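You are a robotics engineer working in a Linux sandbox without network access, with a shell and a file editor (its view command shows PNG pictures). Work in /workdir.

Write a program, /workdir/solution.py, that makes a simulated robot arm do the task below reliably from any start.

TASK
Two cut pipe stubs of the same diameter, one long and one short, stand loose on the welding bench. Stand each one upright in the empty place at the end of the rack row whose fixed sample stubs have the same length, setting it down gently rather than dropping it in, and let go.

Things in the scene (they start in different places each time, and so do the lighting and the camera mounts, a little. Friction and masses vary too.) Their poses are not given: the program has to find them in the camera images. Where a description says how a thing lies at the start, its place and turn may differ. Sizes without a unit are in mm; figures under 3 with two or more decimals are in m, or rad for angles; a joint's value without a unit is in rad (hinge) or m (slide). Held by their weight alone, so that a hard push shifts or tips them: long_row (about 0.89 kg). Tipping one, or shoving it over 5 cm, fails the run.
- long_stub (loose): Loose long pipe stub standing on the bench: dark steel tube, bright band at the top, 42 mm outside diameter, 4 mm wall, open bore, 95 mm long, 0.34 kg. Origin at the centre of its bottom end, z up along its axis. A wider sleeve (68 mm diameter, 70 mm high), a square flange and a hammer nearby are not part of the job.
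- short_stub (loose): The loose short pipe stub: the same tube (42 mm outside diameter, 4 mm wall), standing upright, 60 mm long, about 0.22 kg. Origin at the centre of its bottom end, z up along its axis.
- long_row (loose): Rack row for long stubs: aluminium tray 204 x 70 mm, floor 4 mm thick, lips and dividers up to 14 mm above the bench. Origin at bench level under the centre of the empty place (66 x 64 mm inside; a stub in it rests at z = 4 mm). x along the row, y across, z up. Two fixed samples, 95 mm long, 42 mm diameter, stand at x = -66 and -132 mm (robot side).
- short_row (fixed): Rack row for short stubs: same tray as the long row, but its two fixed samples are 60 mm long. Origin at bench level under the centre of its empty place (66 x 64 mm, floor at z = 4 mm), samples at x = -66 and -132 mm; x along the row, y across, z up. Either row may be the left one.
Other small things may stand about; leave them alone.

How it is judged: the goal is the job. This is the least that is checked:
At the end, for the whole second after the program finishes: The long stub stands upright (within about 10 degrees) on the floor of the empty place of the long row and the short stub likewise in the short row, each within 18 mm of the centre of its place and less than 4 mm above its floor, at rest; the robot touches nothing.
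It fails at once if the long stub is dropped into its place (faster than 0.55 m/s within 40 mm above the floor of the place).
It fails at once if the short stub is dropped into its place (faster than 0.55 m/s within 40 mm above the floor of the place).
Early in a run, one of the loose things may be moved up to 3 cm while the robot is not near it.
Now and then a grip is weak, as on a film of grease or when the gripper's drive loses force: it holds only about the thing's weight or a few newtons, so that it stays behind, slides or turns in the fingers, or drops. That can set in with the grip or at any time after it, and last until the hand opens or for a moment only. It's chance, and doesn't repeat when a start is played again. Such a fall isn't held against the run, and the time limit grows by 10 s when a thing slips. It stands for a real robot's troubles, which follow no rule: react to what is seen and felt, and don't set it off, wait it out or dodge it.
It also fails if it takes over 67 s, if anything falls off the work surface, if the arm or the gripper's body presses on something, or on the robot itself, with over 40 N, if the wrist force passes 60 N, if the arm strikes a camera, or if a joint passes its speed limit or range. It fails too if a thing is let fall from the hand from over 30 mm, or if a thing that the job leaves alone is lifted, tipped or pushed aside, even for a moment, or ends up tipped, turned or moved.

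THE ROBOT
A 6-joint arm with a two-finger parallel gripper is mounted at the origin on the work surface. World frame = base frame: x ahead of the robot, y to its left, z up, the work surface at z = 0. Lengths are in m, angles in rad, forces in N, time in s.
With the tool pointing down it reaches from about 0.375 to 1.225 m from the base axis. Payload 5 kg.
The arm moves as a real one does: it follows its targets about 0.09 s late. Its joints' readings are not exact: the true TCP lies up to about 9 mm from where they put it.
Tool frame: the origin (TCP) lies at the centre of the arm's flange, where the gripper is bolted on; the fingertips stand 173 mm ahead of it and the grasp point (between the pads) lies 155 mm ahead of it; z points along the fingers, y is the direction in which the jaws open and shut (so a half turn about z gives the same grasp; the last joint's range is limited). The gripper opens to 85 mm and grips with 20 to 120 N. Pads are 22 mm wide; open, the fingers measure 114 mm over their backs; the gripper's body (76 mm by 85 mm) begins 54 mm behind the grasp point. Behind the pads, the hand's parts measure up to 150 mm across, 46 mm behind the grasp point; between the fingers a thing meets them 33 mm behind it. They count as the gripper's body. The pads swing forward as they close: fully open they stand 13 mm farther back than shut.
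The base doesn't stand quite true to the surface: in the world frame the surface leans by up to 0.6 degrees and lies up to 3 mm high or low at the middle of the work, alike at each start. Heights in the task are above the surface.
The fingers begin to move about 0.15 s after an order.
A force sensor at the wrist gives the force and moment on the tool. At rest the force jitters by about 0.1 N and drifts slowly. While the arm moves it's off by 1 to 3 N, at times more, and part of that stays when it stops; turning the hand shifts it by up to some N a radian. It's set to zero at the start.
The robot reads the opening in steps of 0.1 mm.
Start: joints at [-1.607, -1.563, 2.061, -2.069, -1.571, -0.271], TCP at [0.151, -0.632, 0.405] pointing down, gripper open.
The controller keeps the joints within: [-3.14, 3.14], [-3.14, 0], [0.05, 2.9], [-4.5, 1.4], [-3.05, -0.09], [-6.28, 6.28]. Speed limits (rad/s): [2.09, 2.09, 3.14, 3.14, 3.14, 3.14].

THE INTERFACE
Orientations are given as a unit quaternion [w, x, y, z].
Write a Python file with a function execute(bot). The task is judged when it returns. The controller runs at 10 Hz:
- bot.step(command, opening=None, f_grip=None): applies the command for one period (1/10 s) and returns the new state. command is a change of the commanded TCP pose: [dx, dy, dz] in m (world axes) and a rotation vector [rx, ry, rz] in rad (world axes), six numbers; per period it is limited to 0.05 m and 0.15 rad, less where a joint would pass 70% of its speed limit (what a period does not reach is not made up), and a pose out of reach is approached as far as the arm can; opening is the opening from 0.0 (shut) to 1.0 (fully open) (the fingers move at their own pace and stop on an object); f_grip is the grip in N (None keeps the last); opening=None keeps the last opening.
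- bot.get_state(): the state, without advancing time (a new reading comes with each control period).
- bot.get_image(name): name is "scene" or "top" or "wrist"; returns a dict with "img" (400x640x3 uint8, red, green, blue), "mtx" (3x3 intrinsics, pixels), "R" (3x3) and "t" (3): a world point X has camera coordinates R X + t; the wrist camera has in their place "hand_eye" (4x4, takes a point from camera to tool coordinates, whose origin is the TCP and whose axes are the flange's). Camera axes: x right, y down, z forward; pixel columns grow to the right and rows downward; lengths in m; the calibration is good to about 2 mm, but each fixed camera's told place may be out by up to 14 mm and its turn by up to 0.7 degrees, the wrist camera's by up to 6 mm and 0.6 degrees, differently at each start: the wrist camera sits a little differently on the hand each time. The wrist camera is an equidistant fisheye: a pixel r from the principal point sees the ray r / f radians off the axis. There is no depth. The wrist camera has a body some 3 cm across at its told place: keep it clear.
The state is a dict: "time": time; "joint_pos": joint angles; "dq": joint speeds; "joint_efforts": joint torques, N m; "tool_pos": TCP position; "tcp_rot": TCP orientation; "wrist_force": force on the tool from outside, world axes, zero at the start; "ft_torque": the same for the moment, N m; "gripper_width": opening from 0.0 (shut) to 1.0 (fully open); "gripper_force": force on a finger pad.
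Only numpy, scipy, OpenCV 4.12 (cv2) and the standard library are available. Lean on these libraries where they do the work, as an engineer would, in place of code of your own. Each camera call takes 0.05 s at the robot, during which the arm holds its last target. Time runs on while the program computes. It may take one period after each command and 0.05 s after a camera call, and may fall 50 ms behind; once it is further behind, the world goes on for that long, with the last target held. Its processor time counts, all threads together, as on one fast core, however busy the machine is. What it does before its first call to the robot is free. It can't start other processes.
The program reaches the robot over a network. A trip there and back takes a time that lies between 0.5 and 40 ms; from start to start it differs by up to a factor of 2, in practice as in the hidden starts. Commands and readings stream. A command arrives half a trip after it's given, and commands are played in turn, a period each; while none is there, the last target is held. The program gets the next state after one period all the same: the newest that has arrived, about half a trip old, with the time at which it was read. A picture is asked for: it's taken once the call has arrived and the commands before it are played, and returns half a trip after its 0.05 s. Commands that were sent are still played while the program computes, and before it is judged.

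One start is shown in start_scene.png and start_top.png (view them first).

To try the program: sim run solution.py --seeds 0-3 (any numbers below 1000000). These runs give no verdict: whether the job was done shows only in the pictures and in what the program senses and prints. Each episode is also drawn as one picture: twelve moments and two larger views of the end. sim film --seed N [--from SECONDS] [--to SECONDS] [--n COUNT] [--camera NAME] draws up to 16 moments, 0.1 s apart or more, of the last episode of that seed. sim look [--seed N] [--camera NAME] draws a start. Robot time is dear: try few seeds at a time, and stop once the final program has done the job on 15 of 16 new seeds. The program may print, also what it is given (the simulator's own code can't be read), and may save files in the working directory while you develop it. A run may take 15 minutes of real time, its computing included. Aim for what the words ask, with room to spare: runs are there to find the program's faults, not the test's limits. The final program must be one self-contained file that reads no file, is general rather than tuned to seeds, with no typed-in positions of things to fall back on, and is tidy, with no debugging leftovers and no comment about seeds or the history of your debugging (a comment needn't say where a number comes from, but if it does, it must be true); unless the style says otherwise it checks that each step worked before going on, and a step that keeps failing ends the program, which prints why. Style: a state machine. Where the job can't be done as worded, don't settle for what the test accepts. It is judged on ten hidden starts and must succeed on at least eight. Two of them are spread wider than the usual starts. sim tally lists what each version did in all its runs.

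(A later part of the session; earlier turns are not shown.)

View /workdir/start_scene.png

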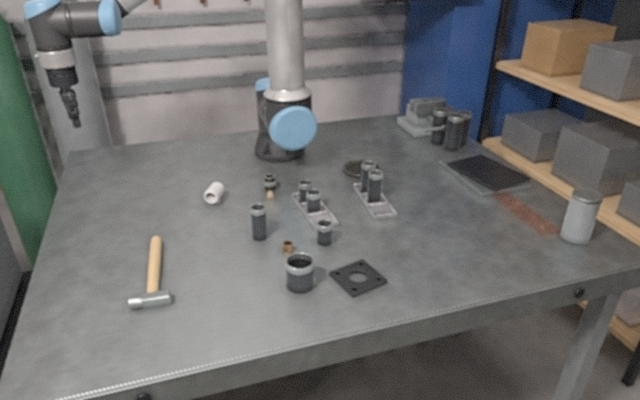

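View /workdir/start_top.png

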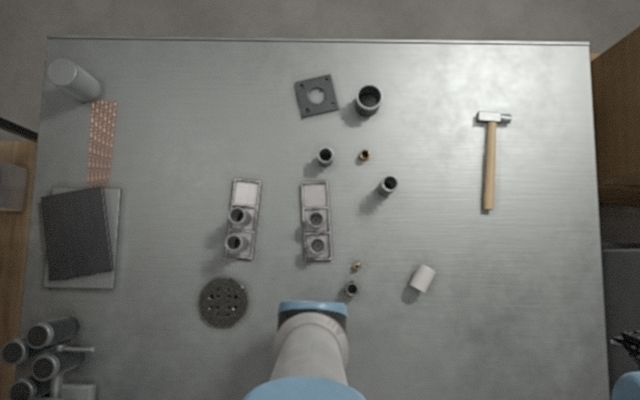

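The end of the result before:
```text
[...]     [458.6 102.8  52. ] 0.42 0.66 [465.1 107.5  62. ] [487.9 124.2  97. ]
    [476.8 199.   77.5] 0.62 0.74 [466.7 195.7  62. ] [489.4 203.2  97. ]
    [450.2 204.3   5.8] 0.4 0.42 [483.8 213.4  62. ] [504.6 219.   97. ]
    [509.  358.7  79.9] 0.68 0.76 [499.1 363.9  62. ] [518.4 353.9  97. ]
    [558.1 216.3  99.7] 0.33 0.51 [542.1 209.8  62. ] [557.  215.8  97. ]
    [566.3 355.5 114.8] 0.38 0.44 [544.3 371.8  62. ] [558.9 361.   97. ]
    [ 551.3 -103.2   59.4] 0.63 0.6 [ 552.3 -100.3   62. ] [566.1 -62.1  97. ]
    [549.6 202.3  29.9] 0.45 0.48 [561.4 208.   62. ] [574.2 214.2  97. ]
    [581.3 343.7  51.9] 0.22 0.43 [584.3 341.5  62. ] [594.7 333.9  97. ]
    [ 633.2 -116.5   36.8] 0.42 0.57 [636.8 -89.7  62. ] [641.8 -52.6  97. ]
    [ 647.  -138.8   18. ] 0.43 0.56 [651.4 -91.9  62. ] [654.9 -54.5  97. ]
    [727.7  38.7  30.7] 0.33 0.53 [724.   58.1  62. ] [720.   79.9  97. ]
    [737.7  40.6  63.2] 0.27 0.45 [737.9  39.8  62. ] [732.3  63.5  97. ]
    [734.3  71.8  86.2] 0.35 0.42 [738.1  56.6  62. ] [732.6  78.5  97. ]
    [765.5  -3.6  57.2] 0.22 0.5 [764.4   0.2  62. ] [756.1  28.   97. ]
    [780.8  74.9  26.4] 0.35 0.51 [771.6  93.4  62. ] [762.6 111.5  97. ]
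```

```bash
cd /workdir; cat > solution.py <<'E'
"""Stand a long and a short pipe stub in the empty places of their rack rows.

Everything is located by the bright rims of the tubes, seen with the wrist camera.
A rim's apparent size gives its height, which tells long from short, and two level
rims one pitch apart make a row. The held stub's rim and the row's samples show in
the same picture, so errors of the arm and the camera mount cancel when placing.
Lengths are in m, angles in rad, forces in N.
"""
from collections import Counter
from dataclasses import dataclass
from enum import Enum, auto

import cv2
import numpy as np
from scipy import ndimage
from scipy.spatial.transform import Rotation

cv2.setNumThreads(1)

# The parts.
LENGTHS = {"long": 0.095, "short": 0.060}
RADIUS = 0.021
BORE = 0.017
PITCH = 0.066
FLOOR = 0.004

# The robot.
PERIOD = 0.1
GRASP_POINT = np.array([0.0, 0.0, 0.155])
STROKE = 0.085
CAMERA_REACH = 0.085        # from the tool axis to the wrist camera, along tool x

# How the job is done.
SURVEY_YAW = -np.pi / 2     # the picture's wide side runs across the sweep
SURVEY_STOPS = [(0.55, y, 0.35) for y in np.arange(-0.36, 0.55, 0.15)]
HOVER = 0.16                # height of the grasp point for close looks
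CARRY_HEIGHT = 0.12         # of a carried stub's bottom: above all that stands about
ENTRY_HEIGHT = 0.03         # of its bottom above the place's floor at the last look
GRIP_DEPTH = 0.016          # of the grasp point below a standing stub's rim
GRIP_FORCE = 30.0
OPENING = 0.066 / STROKE
TOUCH_FORCE = 2.5
BUMP_FORCE = 10.0
MAX_FAILURES = 3

UP = np.array([0.0, 0.0, 1.0])


def heading(yaw):
    return np.array([np.cos(yaw), np.sin(yaw), 0.0])


def at_height(point, z):
    return np.array([point[0], point[1], z])


def flat_distance(a, b):
    return np.hypot(a[0] - b[0], a[1] - b[1])


def nearest(points, target, within):
    """The point nearest to target as seen from above, or None if none is within reach."""
    close = [p for p in points if flat_distance(p, target) < within]
    return min(close, key=lambda p: flat_distance(p, target), default=None)


# ------------------------------------------------------------------------- vision

class View:
    """A wrist camera picture together with the camera's pose in the world."""

    def __init__(self, shot, tool_pos, tool_rot, mount_shift):
        hand_eye = np.asarray(shot["hand_eye"])
        self.mtx = np.asarray(shot["mtx"], np.float32)
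        self.axes = tool_rot.as_matrix() @ hand_eye[:3, :3]
        self.eye = tool_pos + tool_rot.apply(hand_eye[:3, 3] + mount_shift)
        self.colour = cv2.GaussianBlur(shot["img"].astype(np.float32), (0, 0), 0.7)
        self.grey = cv2.cvtColor(self.colour, cv2.COLOR_RGB2GRAY)

    def project(self, points):
        rays = (np.float32(points) - np.float32(self.eye)) @ np.float32(self.axes)
        x, y, z = np.moveaxis(rays, -1, 0)
        off_axis = np.sqrt(x * x + y * y) + 1e-9
        scale = np.arctan2(off_axis, z) / off_axis
        return (x * scale * self.mtx[0, 0] + self.mtx[0, 2],
                y * scale * self.mtx[1, 1] + self.mtx[1, 2])

    def sample(self, points, colour=False):
        """The picture's values at a 2-D array of world points."""
        return cv2.remap(self.colour if colour else self.grey, *self.project(points),
                         cv2.INTER_LINEAR, borderMode=cv2.BORDER_REPLICATE)

    def along_ray(self, point, z):
        """Where the line of sight through point has height z."""
        return self.eye + (point - self.eye) * (z - self.eye[2]) / (point[2] - self.eye[2])


def level_grid(centre, half_size, cell):
    """World points on a level rectangle; rows run along x and columns along y."""
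    half_x, half_y = np.broadcast_to(half_size, 2)
    x, y = np.float32(np.mgrid[-half_x:half_x:cell, -half_y:half_y:cell])
    return np.dstack([x, y, np.zeros_like(x)]) + np.float32(centre)


def edge_directions(picture):
    """Gradient along rows and columns: of length 1 at any clear edge, less in noise."""
    gx, gy = cv2.Sobel(picture, -1, 0, 1) / 8, cv2.Sobel(picture, -1, 1, 0) / 8
    size = np.sqrt(gx * gx + gy * gy + 3.0 ** 2)
    return gx / size, gy / size


def peaks(score, least):
    return np.argwhere((score > least) & (score == cv2.dilate(score, np.ones((15, 15)))))


def fit_bore(view, centre, radius):
    """Fit a level circle to a dark-to-bright edge: centre, radius, share of it seen."""
    angles = np.linspace(0, 2 * np.pi, 60, endpoint=False)
    spokes = np.c_[np.cos(angles), np.sin(angles), np.zeros_like(angles)]
    model = spokes + UP
    for reach in (0.003, 0.002):
        radii = radius + np.arange(-reach, reach, 0.0002)
        profiles = view.sample(centre + spokes[:, None] * radii[:, None])
        slopes = ndimage.gaussian_filter1d(profiles, 2, axis=1, order=1, mode="nearest")
        edges, clear = radii[slopes.argmax(1)], slopes.max(1) > 0.4
        weights = clear.astype(float)
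        for _ in range(5):
            fit = np.linalg.lstsq(model * weights[:, None], edges * weights, rcond=None)[0]
            misfit = np.abs(model @ fit - edges) / 0.0007
            weights = clear / (1 + misfit ** 2)
        centre, radius = centre + at_height(fit, 0.0), fit[2]
    return centre, radius, np.mean(clear & (misfit < 1))


def find_rims(view, centre, half_size, z_spread=0.035, least=0.88):
    """Centres of the rims of standing tubes in a box about centre, the clearest first."""
    cell = 0.00125
    grid = level_grid(centre, half_size, cell)
    gx, gy = edge_directions(view.sample(grid))
    depth = view.eye[2] - centre[2]
    smallest, largest = BORE * depth / (depth + z_spread), BORE * depth / (depth - z_spread)
    radii = np.linspace(smallest, largest, 2 + int((largest - smallest) / 0.0015))
    span = int(largest / cell) + 3
    kx, ky = np.mgrid[-span:span + 1, -span:span + 1] * cell
    kr = np.hypot(kx, ky) + 1e-9
    scores = []
    for radius in radii:
        ring = np.exp(-0.5 * ((kr - radius) / 0.0007) ** 2)
        ring /= ring.sum() * kr
        scores.append(cv2.filter2D(gx, -1, ring * kx) + cv2.filter2D(gy, -1, ring * ky))
    scores = np.array(scores)
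    best = scores.max(0)
    rims = []
    for i, j in sorted(peaks(best, least), key=lambda ij: -best[tuple(ij)]):
        point, radius, seen = fit_bore(view, grid[i, j], radii[scores[:, i, j].argmax()])
        if seen > least - 0.12:
            rim = view.eye + (point - view.eye) * BORE / radius
            if abs(rim[2] - centre[2]) < z_spread + 0.005:
                rims.append(rim)
    return rims


@dataclass
class Row:
    """A rack row, given by the rim of the sample next to the empty place."""
    sample: np.ndarray
    yaw: float

    @property
    def seat(self):
        """Where the rim of a stub standing in the empty place belongs."""
        return self.sample + PITCH * heading(self.yaw)

    @property
    def samples(self):
        return [self.sample, self.sample - PITCH * heading(self.yaw)]


def find_rows(rims):
    """Rows among the rims of one picture: level pairs that point away from the robot."""
    rows, free = [], sorted(rims, key=lambda rim: rim[0])
    while free:
        first = free.pop(0)
        for index, second in enumerate(free):
            dx, dy, dz = second - first
            if abs(np.hypot(dx, dy) - PITCH) < 0.009 and abs(dz) < 0.016 and abs(dy) < dx:
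                rows.append(Row(free.pop(index), np.arctan2(dy, dx)))
                break
    return rows


def clutter_under_fingers(view, rim, yaws):
    """For each yaw of the hand, how strong the edges are where the fingers would come down."""
    grid = level_grid(at_height(rim, 0.02), 0.09, 0.002)
    shade = cv2.GaussianBlur(np.log(view.sample(grid, colour=True) + 20), (0, 0), 1.2)
    edges = np.hypot(*np.gradient(shade, axis=(0, 1))).max(2)
    own_outline = RADIUS * (view.eye[2] - 0.02) / (view.eye[2] - rim[2]) + 0.007
    edges[np.linalg.norm(grid - view.along_ray(rim, 0.02), axis=2) < own_outline] = 0
    costs = []
    for yaw in yaws:
        aside = np.abs((grid - rim) @ heading(yaw))
        outward = np.abs((grid - rim) @ heading(yaw + np.pi / 2))
        footprint = (np.interp(aside, [0.014, 0.03], [1, 0])
                     * np.interp(outward, [0.055, 0.08], [1, 0]))
        costs.append((edges * footprint).max())
    return np.array(costs)


# ------------------------------------------------------------------------- motion

def hand_rotation(yaw, lean):
    """Fingers down and the camera towards yaw; a positive lean raises the camera's side."""
    return Rotation.from_euler("ZYX", [yaw, -lean, np.pi])


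def tool_pose(state):
    return np.asarray(state["tool_pos"]), Rotation.from_quat(np.roll(state["tcp_rot"], -1))


def hand_clearance(point, yaw, lean, rims):
    """The least gap between the open hand, taken as a few spheres, and standing tubes."""
    spheres = np.array([(0, y * side, z, r) for side in (-1, 1) for y, z, r in
                        [(0.038, 0.003, 0.014), (0.045, -0.02, 0.018), (0.055, -0.05, 0.022)]]
                       + [(0, 0, -0.09, 0.05), (CAMERA_REACH, 0, -0.124, 0.028)])
    centres = point + hand_rotation(yaw, lean).apply(spheres[:, :3])
    gaps = [np.inf]
    for rim in rims:
        beside = np.maximum(flat_distance(centres.T, rim) - RADIUS, 0)
        above = np.maximum(centres[:, 2] - rim[2], 0)
        gaps.extend(np.hypot(beside, above) - spheres[:, 3])
    return min(gaps)


class Arm:
    """Moves the hand, whose pose is the grasp point with a yaw and a lean."""

    def __init__(self, bot):
        self.bot = bot
        self.state = bot.get_state()
        self.mount_shift = np.zeros(3)
        self.read_pose()

    @staticmethod
    def usable_yaw(yaw):
        """The same direction within the full turn that suits the last joint's range."""
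        return (yaw + 1.6 * np.pi) % (2 * np.pi) - 1.6 * np.pi

    @property
    def rotation(self):
        return hand_rotation(self.yaw, self.lean)

    @property
    def gap(self):
        return self.state["gripper_width"] * STROKE

    @property
    def force(self):
        return np.asarray(self.state["wrist_force"])

    def holds_tube(self):
        return abs(self.gap - 2 * RADIUS) < 0.006

    def read_pose(self):
        position, rotation = tool_pose(self.state)
        yaw, pitch, _ = rotation.as_euler("ZYX")
        self.point = position + rotation.apply(GRASP_POINT)
        self.yaw, self.lean = self.usable_yaw(yaw), -pitch
        self.target = position, rotation

    def step_to(self, point, yaw, lean):
        self.point, self.yaw, self.lean = point, yaw, lean
        rotation = self.rotation
        position = point - rotation.apply(GRASP_POINT)
        command = np.r_[position - self.target[0], (rotation * self.target[1].inv()).as_rotvec()]
        self.target = position, rotation
        self.state = self.bot.step(command)

    def wait(self, periods):
        for _ in range(periods):
            self.state = self.bot.step(np.zeros(6))

    def move(self, point, yaw=None, lean=None, speed=0.42, bow=0.0, stop=None):
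        """Move smoothly, off the straight line by bow at mid-way; False if stop() cut it short."""
        start = np.r_[self.point, self.yaw, self.lean]
        change = np.r_[point, self.yaw if yaw is None else self.usable_yaw(yaw),
                       self.lean if lean is None else lean] - start
        way = (np.hypot(np.linalg.norm(change[:3]), 3 * np.linalg.norm(bow))
               + GRASP_POINT[2] * abs(change[4]))
        turn = np.linalg.norm(change[3:])
        cruise = int(np.ceil(max(way / speed, turn / 1.4, PERIOD) / PERIOD))
        shares = np.convolve(np.ones(cruise), np.ones(min(cruise + 1, 4)))
        for done in np.cumsum(shares) / shares.sum():
            pose = start + done * change
            self.step_to(pose[:3] + 4 * done * (1 - done) * bow, *pose[3:])
            if stop is not None and stop():
                return False
        return True

    def move_guarded(self, point, speed):
        """Move, but stop and spring back on a bump; False if there was one."""
        start, rest = self.point, self.force
        if self.move(point, speed=speed,
                     stop=lambda: np.linalg.norm(self.force - rest) > BUMP_FORCE):
            return True
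        self.move(start)
        return False

    def lower_until_touch(self, farthest):
        """Creep down until the wrist feels support; False if it feels none."""
        rest = self.force[2]
        for _ in range(int(farthest / 0.001)):
            self.step_to(self.point - 0.001 * UP, self.yaw, self.lean)
            if self.force[2] - rest > TOUCH_FORCE:
                self.step_to(self.point + 0.001 * UP, self.yaw, self.lean)
                return True
        return False

    def order_fingers(self, opening):
        self.state = self.bot.step(np.zeros(6), opening=opening, f_grip=GRIP_FORCE)

    def move_fingers(self, opening):
        """Order an opening and wait until the fingers have stopped."""
        self.order_fingers(opening)
        self.wait(2)
        for _ in range(15):
            before = self.gap
            self.wait(1)
            if abs(self.gap - before) < 0.0003:
                break

    def look(self):
        """Come to rest and take a wrist picture."""
        self.wait(2)
        shot = self.bot.get_image("wrist")
        self.state = self.bot.get_state()
        self.read_pose()
        return View(shot, *tool_pose(self.state), self.mount_shift)


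# ------------------------------------------------------------------ state machine

class State(Enum):
    SURVEY = auto()
    CALIBRATE = auto()
    AIM = auto()
    GRASP = auto()
    LIFT = auto()
    PUT_BACK = auto()
    CARRY = auto()
    ALIGN = auto()
    SET_DOWN = auto()
    RELEASE = auto()
    INSPECT = auto()
    SEARCH = auto()
    DONE = auto()


class StepFailed(Exception):
    """A step's check failed; recovery is the state that deals with it."""

    def __init__(self, reason, recovery):
        super().__init__(reason)
        self.recovery = recovery


class Job:
    """One method for each state: it does its step, checks it and returns the next state."""

    def __init__(self, bot):
        self.arm = Arm(bot)
        self.todo = list(LENGTHS)
        self.rows = {}          # by kind
        self.stubs = {}         # by kind: where the rim was last seen
        self.grasp_at = None    # the planned grasp point
        self.held = None        # the rim from the grasp point, in tool axes

    @property
    def kind(self):
        return self.todo[0]

    @property
    def length(self):
        return LENGTHS[self.kind]

    def run(self):
        state, failures = State.SURVEY, Counter()
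        while state is not State.DONE:
            try:
                state = getattr(self, state.name.lower())()
            except StepFailed as failure:
                self.say(f"{state.name} failed: {failure}")
                failures[state, self.kind] += 1
                if failures[state, self.kind] >= MAX_FAILURES:
                    self.say(f"giving up, {state.name} failed {MAX_FAILURES} times")
                    return
                state = failure.recovery
        print("Both stubs stand in their places.")

    def say(self, text):
        print(f"{self.arm.state['time']:5.1f} s, {self.kind} stub: {text}")

    # Helpers shared by the states.

    def other_tubes(self):
        """The rims of all known standing tubes but the stub being worked on."""
        return ([rim for row in self.rows.values() for rim in row.samples]
                + [rim for kind, rim in self.stubs.items() if kind != self.kind])

    def sight_stub(self, view):
        """Update the standing stub's rim from a close picture."""
        expected = at_height(self.stubs[self.kind], self.length)
        rim = nearest(find_rims(view, expected, 0.08, z_spread=0.014), expected, 0.045)
        if rim is None:
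            raise StepFailed("it isn't standing where it was seen", State.SEARCH)
        self.stubs[self.kind] = rim
        return rim

    def look_down_on(self, point, yaw, height=HOVER):
        """Take a picture with the camera straight above point."""
        self.arm.move(at_height(point, height) - CAMERA_REACH * heading(yaw), yaw, 0.0)
        return self.arm.look()

    def sight_held(self, view):
        """Update where the held stub's rim is in the hand; return it in the world."""
        arm = self.arm
        if not arm.holds_tube():
            raise StepFailed("it slipped out of the hand", State.SEARCH)
        expected = arm.point + arm.rotation.apply(self.held)
        rims = find_rims(view, expected - 0.008 * UP, 0.05, z_spread=0.022, least=0.6)
        rim = nearest(rims, expected, 0.015)
        if rim is None:
            self.say("its rim doesn't show in the hand, going by the last sighting")
            return expected
        self.held = arm.rotation.inv().apply(rim - arm.point)
        return rim

    def move_held(self, rim, yaw=None, lean=None, **options):
        """Bring the held stub's rim to a point; stop if the stub leaves the hand."""
        arm = self.arm
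        rotation = arm.rotation if yaw is None else hand_rotation(yaw, lean)
        if not arm.move(rim - rotation.apply(self.held), yaw, lean,
                        stop=lambda: not arm.holds_tube(), **options):
            raise StepFailed("it slipped out of the hand", State.SEARCH)

    # The states.

    def survey(self):
        """Sweep the camera over the bench until both rows and both stubs are known."""
        rows, singles = [], []
        for stop in sorted(SURVEY_STOPS, key=lambda p: flat_distance(p, self.arm.point)):
            self.arm.move(stop, SURVEY_YAW, 0.0)
            view = self.arm.look()
            middle = at_height(view.eye - 0.06 * heading(SURVEY_YAW), 0.08)
            rims = find_rims(view, middle, (0.32, 0.18))
            # The later picture of a thing is the more nearly overhead one, and replaces the earlier.
            for row in find_rows(rims):
                rows = [r for r in rows if flat_distance(r.sample, row.sample) > 0.05] + [row]
            singles = [rim for rim in singles if nearest(rims, rim, 0.04) is None] + rims
            samples = [rim for row in rows for rim in row.samples]
            singles = [rim for rim in singles if nearest(samples, rim, 0.04) is None]
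            if len(rows) != 2:
                continue
            self.rows = dict(zip(LENGTHS, sorted(rows, key=lambda row: -row.sample[2])))
            self.stubs = {kind: rim for kind, row in self.rows.items() for rim in singles
                          if abs(rim[2] + FLOOR - row.sample[2]) < 0.017}
            if len(self.stubs) == 2:
                return State.CALIBRATE
        raise StepFailed(f"saw {len(rows)} rows and {len(singles)} loose stubs", State.SURVEY)

    def calibrate(self):
        """Find how the camera sits on the hand from how a rim seems to shift in a quarter turn."""
        rims, axes = [], []
        for yaw in (SURVEY_YAW, SURVEY_YAW - np.pi / 2):
            rims.append(self.sight_stub(self.look_down_on(self.stubs[self.kind], yaw)))
            axes.append(self.arm.rotation.as_matrix()[:2, :2])
        shift = np.linalg.solve(axes[0] - axes[1], (rims[1] - rims[0])[:2])
        if np.linalg.norm(shift) > 0.012:
            raise StepFailed("the two pictures disagree", State.CALIBRATE)
        self.arm.mount_shift[:2] += shift
        return State.AIM

    def aim(self):
        """Choose the yaw that leaves the fingers most room and hover over the standing stub."""
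        arm = self.arm
        view = self.look_down_on(self.stubs[self.kind], arm.yaw)
        rim = self.sight_stub(view)
        # The seen height and the known one have independent errors of about the same size.
        self.grasp_at = at_height(rim, (rim[2] + self.length) / 2 - GRIP_DEPTH)
        turns = np.radians(np.arange(-90, 91, 10))
        yaws = self.rows[self.kind].yaw - np.pi + turns
        gaps = np.array([hand_clearance(self.grasp_at, yaw, 0.0, self.other_tubes())
                         for yaw in yaws])
        costs = (clutter_under_fingers(view, rim, yaws) + 0.02 * np.abs(turns)
                 + 30 * np.maximum(0.015 - gaps, 0))
        arm.order_fingers(OPENING)
        arm.move(at_height(rim, HOVER - 0.02), yaws[costs.argmin()])
        self.held = arm.rotation.inv().apply(rim - self.grasp_at)
        return State.GRASP

    def grasp(self):
        arm = self.arm
        if not arm.move_guarded(self.grasp_at, speed=0.12):
            raise StepFailed("the hand bumped into something", State.SEARCH)
        arm.move_fingers(0.0)
        if not arm.holds_tube():
            raise StepFailed(f"the fingers closed to {arm.gap * 1000:.0f} mm", State.SEARCH)
        self.sight_held(arm.look())
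        return State.LIFT

    def lift(self):
        """Lift a little and then fully, each time checking that the stub came along."""
        arm, gripped = self.arm, self.held
        for height in (0.012, CARRY_HEIGHT):
            self.move_held(self.grasp_at + arm.rotation.apply(self.held) + height * UP, speed=0.2)
            self.sight_held(arm.look())
            if np.linalg.norm(self.held - gripped) > 0.005:
                raise StepFailed("it slides in the fingers", State.PUT_BACK)
        return State.CARRY

    def put_back(self):
        return State.SEARCH

    def carry(self):
        """Carry the stub upright to its row, if possible without passing over other tubes."""
        arm, row = self.arm, self.rows[self.kind]
        # A little short of the place, where the camera sees both samples.
        goal = at_height(row.seat - 0.02 * heading(row.yaw), CARRY_HEIGHT + self.length)
        way = at_height(goal - arm.point, 0.0)
        done = np.linspace(0.1, 0.8, 20)[:, None]

        def cost(bow):
            path = arm.point + done * way + 4 * done * (1 - done) * bow
            gaps = np.min([flat_distance(path.T, rim) for rim in self.other_tubes()], axis=0)
            return np.maximum(0.07 - gaps, 0).sum() + 0.3 * np.linalg.norm(bow)

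        outward = np.cross(way, UP) * np.sign(way[1])
        bow = min((share * outward for share in np.linspace(0, 0.3, 7)), key=cost)
        self.move_held(goal, row.yaw - np.pi, 0.0, speed=0.3, bow=bow)
        return State.ALIGN

    def align(self):
        """Measure the row afresh and bring the stub down to just above its place."""
        row = self.rows[self.kind]
        view = self.arm.look()
        self.sight_held(view)
        rims = find_rims(view, np.mean(row.samples, axis=0), 0.1, z_spread=0.014)
        rows = [r for r in find_rows(rims) if flat_distance(r.sample, row.sample) < 0.05]
        if not rows:
            row.sample = row.sample - 0.015 * heading(row.yaw)
            raise StepFailed("the row's two samples aren't in view", State.CARRY)
        row = self.rows[self.kind] = rows[0]
        self.move_held(at_height(row.seat, CARRY_HEIGHT + self.length - 0.01))
        self.move_held(row.seat + ENTRY_HEIGHT * UP, speed=0.16)
        return State.SET_DOWN

    def set_down(self):
        """Correct by a last picture, then lower the stub until it is felt to stand."""
        arm, row = self.arm, self.rows[self.kind]
        view = arm.look()
        rim = self.sight_held(view)
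        sample = nearest(find_rims(view, row.sample, 0.05, z_spread=0.01), row.sample, 0.015)
        if sample is not None:
            row.sample = sample
        if not arm.move_guarded(arm.point + row.seat + 0.006 * UP - rim, speed=0.05):
            raise StepFailed("it bumped into something", State.CARRY)
        arm.wait(2)
        if not arm.lower_until_touch(0.016):
            self.say("felt no floor")
        return State.RELEASE

    def release(self):
        arm = self.arm
        arm.move_fingers(OPENING)
        if arm.gap < 2 * RADIUS + 0.012:
            raise StepFailed("the fingers didn't open", State.RELEASE)
        arm.move(at_height(arm.point, HOVER), speed=0.2)
        return State.INSPECT

    def inspect(self):
        """Check that the stub's rim is over the place and level with the sample's."""
        row = self.rows[self.kind]
        between = (row.seat + row.sample) / 2
        view = self.look_down_on(between - 0.02 * heading(row.yaw), row.yaw - np.pi)
        rims = find_rims(view, between, 0.09, z_spread=0.014)
        rim, sample = nearest(rims, row.seat, 0.03), nearest(rims, row.sample, 0.03)
        if rim is None or sample is None:
            raise StepFailed("it isn't standing next to the samples", State.SEARCH)
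        row.sample, self.stubs[self.kind] = sample, rim
        aside, above = flat_distance(rim, row.seat), rim[2] - sample[2]
        report = f"{aside * 1000:.1f} mm off the place's centre, rim {above * 1000:+.1f} mm"
        if aside > 0.014 or abs(above) > 0.005:
            raise StepFailed(report, State.AIM)
        self.say(f"placed, {report}")
        self.todo.pop(0)
        return State.AIM if self.todo else State.DONE

    def search(self):
        raise StepFailed("not found", State.SEARCH)


def execute(bot):
    Job(bot).run()
E
cat > harness_tail.py <<'E'

# ---- development harness (not part of the solution)
import pickle, time, traceback
np.set_printoptions(precision=1, suppress=True)
class Rec:
    def __init__(s,bot): s.b=bot; s.log=[]; s.shots=[]; s.tag=''
    def get_state(s): return s.b.get_state()
    def step(s,c,opening=None,f_grip=None):
        st=s.b.step(c,opening=opening,f_grip=f_grip); s.log.append((s.tag,st,np.array(c))); return st
    def get_image(s,n):
        im=s.b.get_image(n); s.shots.append((s.tag,im,s.b.get_state(),s.job.arm.mount_shift.copy())); return im
def hook(job,rec): pass
def execute(bot):
    rec=Rec(bot); job=Job(rec); rec.job=job; tr=[]
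    def wrap(n):
        f=getattr(job,n)
        def g():
            rec.tag=n
            try: return f()
            finally:
                x=''
                if n=='survey': x=str({k:v*1e3 for k,v in job.stubs.items()})+str({k:(r.sample*1e3,round(float(np.degrees(r.yaw)))) for k,r in job.rows.items()})
                if n=='calibrate': x=job.arm.mount_shift*1e3
                if n in('aim','aim_lying','grasp','lift','align','set_down') and job.held is not None: x=job.held*1e3
                tr.append(f"{n}@{job.arm.state['time']:.1f} {x}".replace('array',''))
        setattr(job,n,g)
    hook(job,rec)
    for s in State:
        if s is not State.DONE: wrap(s.name.lower())
    name='data/run_%d.pkl'%(time.time_ns()//1000000%10**9)
    try: job.run()
    finally:
        print(' | '.join(tr)); print(name)
        pickle.dump((rec.log,rec.shots),open(name,'wb'))
E
cat solution.py harness_tail.py > dev.py; sim run dev.py --seeds 0-1
```

```text
seed 0: ran (35.19 s, 0.06 s of it while the program computed)
  peaks (forces smoothed over 0.04 s; joint_speed as a share of its limit): {'wrist_N': 19.06, 'joint_speed': 0.4}
  printed:
     19.2 s, long stub: placed, 1.4 mm off the place's centre, rim -1.9 mm
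     33.9 s, short stub: placed, 0.8 mm off the place's centre, rim -0.4 mm
    Both stubs stand in their places.
    survey@5.8 {'long': ([614. ,  12.7,  96. ]), 'short': ([ 462.5, -297.7,   56.4])}{'long': (([511.2, 124.7,  98.1]), -9), 'short': (([525.5, 322.1,  56.3]), 2)} | calibrate@8.7 [ 2.6 -2.5  0. ] | aim@10.1 [ -0.    0.  -19.8] | grasp@11.7 [  0.8   1.3 -19.5] | lift@13.3 [  0.7   1.3 -19.4] | carry@14.1  | align@15.4 [  0.5   1.2 -19.2] | set_down@17.6 [  0.7   1.1 -19.4] | release@18.8  | inspect@19.2  | aim@22.1 [ -0.    0.  -20.2] | grasp@24.0 [  2.3   1.  -20.3] | lift@25.6 [  2.4   0.9 -20.3] | carry@28.4  | align@29.7 [  0.9   1.2 -19.1] | set_down@32.0 [  1.4   1.  -19.6] | release@33.4  | inspect@33.9 
    data/run_214537676.pkl
seed 1: ran (34.44 s, 0.12 s of it while the program computed)
  peaks (forces smoothed over 0.04 s; joint_speed as a share of its limit): {'wrist_N': 16.23, 'joint_speed': 0.45}
  printed:
     20.9 s, long stub: placed, 2.3 mm off the place's centre, rim -0.2 mm
     33.1 s, short stub: placed, 1.0 mm off the place's centre, rim -0.6 mm
    Both stubs stand in their places.
    survey@4.8 {'long': ([ 570.5, -389.8,  100.2]), 'short': ([ 518.9, -172.6,   61.1])}{'long': (([584.5, 194.3,  95. ]), 8), 'short': (([599.8,  41.9,  65.7]), -2)} | calibrate@8.2 [2.  3.3 0. ] | aim@10.0 [ -0.   0. -21.] | grasp@11.5 [ -0.9   1.3 -17.5] | lift@13.2 [ -0.7   1.3 -17.7] | carry@15.8  | align@17.0 [ -0.2   1.2 -18. ] | set_down@19.2 [ -0.    1.1 -18.2] | release@20.4  | inspect@20.9  | aim@23.0 [ -0.    0.  -20.3] | grasp@24.9 [  1.4   1.1 -18.5] | lift@26.5 [  1.3   1.1 -18.3] | carry@27.8  | align@29.1 [  1.3   1.1 -18.2] | set_down@31.3 [  1.4   1.  -18.3] | release@32.7  | inspect@33.1 
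    data/run_214537676.pkl
seed 0 drawn, picture: /workdir/pics/film_6_0.png
seed 1 drawn, picture: /workdir/pics/film_6_1.png
2 run
```

View /workdir/pics/film_6_0.png

```bash
cd /workdir; sed -i "s#name='data/run_%d.pkl'.*#import os; name='data/run_%s.pkl'%os.urandom(3).hex()#" harness_tail.py
cat > show.py <<'E'
import sys,pickle,cv2,numpy as np
log,shots=pickle.load(open(sys.argv[1],'rb'))
a,b=int(sys.argv[2]),int(sys.argv[3])
I=[]
for k,(tag,im,s,m) in list(enumerate(shots))[a:b]:
    i=im['img'][...,::-1].copy(); cv2.putText(i,f"{k} {tag} {s['time']:.1f}",(5,20),0,.7,(0,255,255),2); I.append(i)
while len(I)%3: I.append(I[0]*0)
cv2.imwrite('m.png',np.vstack([np.hstack(I[i:i+3]) for i in range(0,len(I),3)])); print(len(shots))
E
cat > trace.py <<'E'
import sys,pickle,numpy as np
np.set_printoptions(precision=1,suppress=True)
log,shots=pickle.load(open(sys.argv[1],'rb'))
for tag,s,c in log:
    if float(sys.argv[2])<=s['time']<=float(sys.argv[3]): print(f"{s['time']:.2f}",tag,s['tool_pos']*1e3,s['wrist_force'],f"{s['gripper_width']*85:.1f} {s['gripper_force']:.1f}")
E
mv trace.py tr.py; python3 show.py data/run_214537676.pkl 4 16; python3 tr.py data/run_214537676.pkl 10.5 12.5;  python3 tr.py data/run_214537676.pkl 16.3 20
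```

View /workdir/m.png

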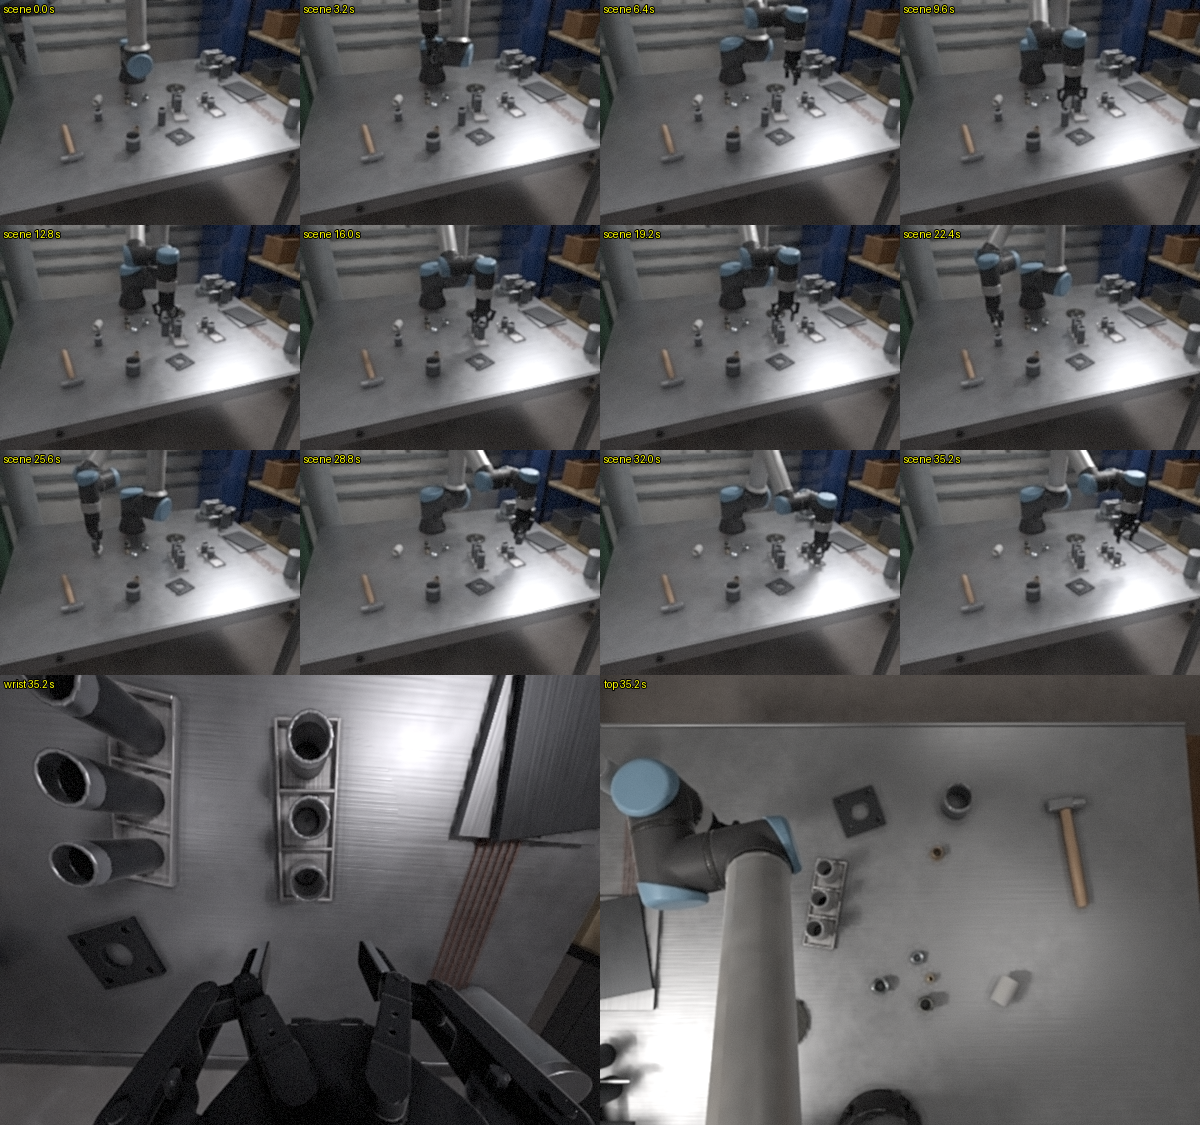

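```text
21
10.57 grasp [614.2   9.7 267. ] [ 0.4 -4.5  0.7] 66.0 0.0
10.68 grasp [614.1   9.7 255.9] [ 0.8 -4.5  0.7] 66.0 0.0
10.78 grasp [614.1   9.7 247.2] [-0.2 -4.7 -0.2] 66.0 0.0
10.88 grasp [614.1   9.7 241.3] [ 0.3 -4.4 -0.4] 66.0 0.0
10.97 grasp [614.1   9.7 238.3] [ 0.6 -4.4 -0.5] 66.0 0.0
11.07 grasp [614.1   9.7 237.8] [ 0.5 -4.  -0.5] 63.6 0.0
11.18 grasp [614.1   9.7 237.8] [ 0.4 -4.2 -0.4] 49.2 0.0
11.28 grasp [614.3   9.7 238. ] [ 0.5 -4.1  1.7] 41.5 30.4
11.38 grasp [614.3   9.7 238. ] [ 0.7 -4.4  2.1] 41.5 30.5
11.47 grasp [614.3   9.7 238. ] [ 0.8 -4.2  2.2] 41.5 30.5
11.57 grasp [614.3   9.7 238. ] [ 0.6 -4.3  2.4] 41.5 30.5
11.75 lift [614.    9.7 238.6] [ 0.4 -4.7 -4.8] 41.5 30.9
11.85 lift [613.8   9.8 243.2] [ 0.2 -4.6 -3.4] 41.5 30.9
11.95 lift [613.9   9.8 248.3] [ 1.5 -4.4 -2.9] 41.5 30.9
12.05 lift [613.9   9.8 249.5] [ 0.4 -4.1 -3.8] 41.5 30.9
12.23 lift [613.7   9.9 250. ] [ 0.5 -3.9 -4.5] 41.5 30.9
12.33 lift [613.7   9.8 254.2] [ 0.6 -3.6 -4.2] 41.5 30.9
12.43 lift [613.8   9.8 263. ] [-0.  -3.6 -4.3] 41.5 30.9
16.37 set_down [577.8 111.7 251.5] [ 1.3 -4.  -3.7] 41.5 30.9
16.47 set_down [577.8 111.7 249.1] [ 1.1 -3.3 -3.7] 41.5 30.9
16.57 set_down [577.7 111.8 247.9] [ 1.5 -3.1 -3.8] 41.5 30.9
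16.67 set_down [577.8 111.8 247.7] [ 1.5 -3.2 -3.5] 41.5 30.9
16.77 set_down [577.8 111.8 247.6] [ 1.3 -3.4 -3.4] 41.5 30.9
16.87 set_down [577.8 111.8 246.8] [ 1.6 -3.3 -3.5] 41.5 30.9
16.97 set_down [577.8 111.8 245.8] [ 1.2 -3.7 -3.6] 41.5 30.9
17.07 set_down [577.8 111.8 244.8] [ 1.5 -3.7 -3.5] 41.5 30.9
17.17 set_down [577.8 111.8 243.8] [ 1.4 -3.3 -3.2] 41.5 30.9
17.27 set_down [577.8 111.8 242.8] [ 1.4 -3.3 -3.5] 41.5 30.9
17.37 set_down [577.8 111.8 241.8] [ 1.3 -3.4 -3.7] 41.5 30.9
17.47 set_down [578.1 111.8 241.3] [-1.5 -2.8 13.5] 41.5 32.3
17.57 set_down [578.5 111.7 241.2] [-2.1 -2.6 16.8] 41.5 32.6
17.67 release [578.3 111.7 241.4] [ 1.3 -3.8  5.2] 41.5 31.6
17.77 release [578.2 111.7 241.3] [ 0.7 -3.4 -0.7] 43.9 0.0
17.87 release [578.  111.8 241. ] [ 1.3 -3.4 -0. ] 58.3 0.0
17.97 release [577.9 111.8 241. ] [ 1.2 -3.4 -0.2] 66.0 0.0
18.07 release [578.  111.8 241. ] [ 1.2 -3.1  0. ] 66.0 0.0
18.17 release [577.9 111.8 241.6] [ 1.3 -3.3 -1.2] 66.0 0.0
18.27 release [577.8 111.8 246. ] [ 1.2 -3.5 -1.4] 66.0 0.0
18.37 release [577.9 111.8 255. ] [ 1.5 -3.6  0.2] 66.0 0.0
18.47 release [577.9 111.8 268.7] [ 1.4 -3.2 -1.9] 66.0 0.0
18.57 release [578.1 111.8 285.9] [ 0.8 -2.7  1.2] 66.0 0.0
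18.67 release [578.1 111.8 300.1] [ 1.4 -3.7 -0. ] 66.0 0.0
18.77 release [578.1 111.8 309.7] [ 1.2 -3.6  1.1] 66.0 0.0
18.87 inspect [580.2 111.6 314.5] [-1.3 -2.1  0.1] 66.0 0.0
18.97 inspect [592.9 110.  315.5] [ 0.7 -2.9 -0.7] 66.0 0.0
19.07 inspect [606.1 108.4 315.6] [ 2.7 -3.9 -0.2] 66.0 0.0
19.17 inspect [608.9 108.1 315.3] [ 1.7 -3.2 -0.1] 66.0 0.0
19.35 aim [608.8 106.7 315.3] [ 1.4 -2.2 -0.9] 66.0 0.0
19.45 aim [607.5  97.5 315.3] [ 0.8 -0.9  0.1] 66.0 0.0
19.55 aim [604.8  78.9 315.3] [ 1.5 -2.1 -1.1] 66.0 0.0
19.65 aim [600.7  50.7 315.3] [ 1.7 -0.6  0. ] 66.0 0.0
19.75 aim [595.5  14.5 315.3] [ 0.1 -3.7  0.4] 66.0 0.0
19.85 aim [589.9 -23.5 315.3] [ 0.4 -4.4 -1.6] 66.0 0.0
19.95 aim [584.2 -61.5 315.2] [ 1.1 -4.9  0.3] 66.0 0.0
```

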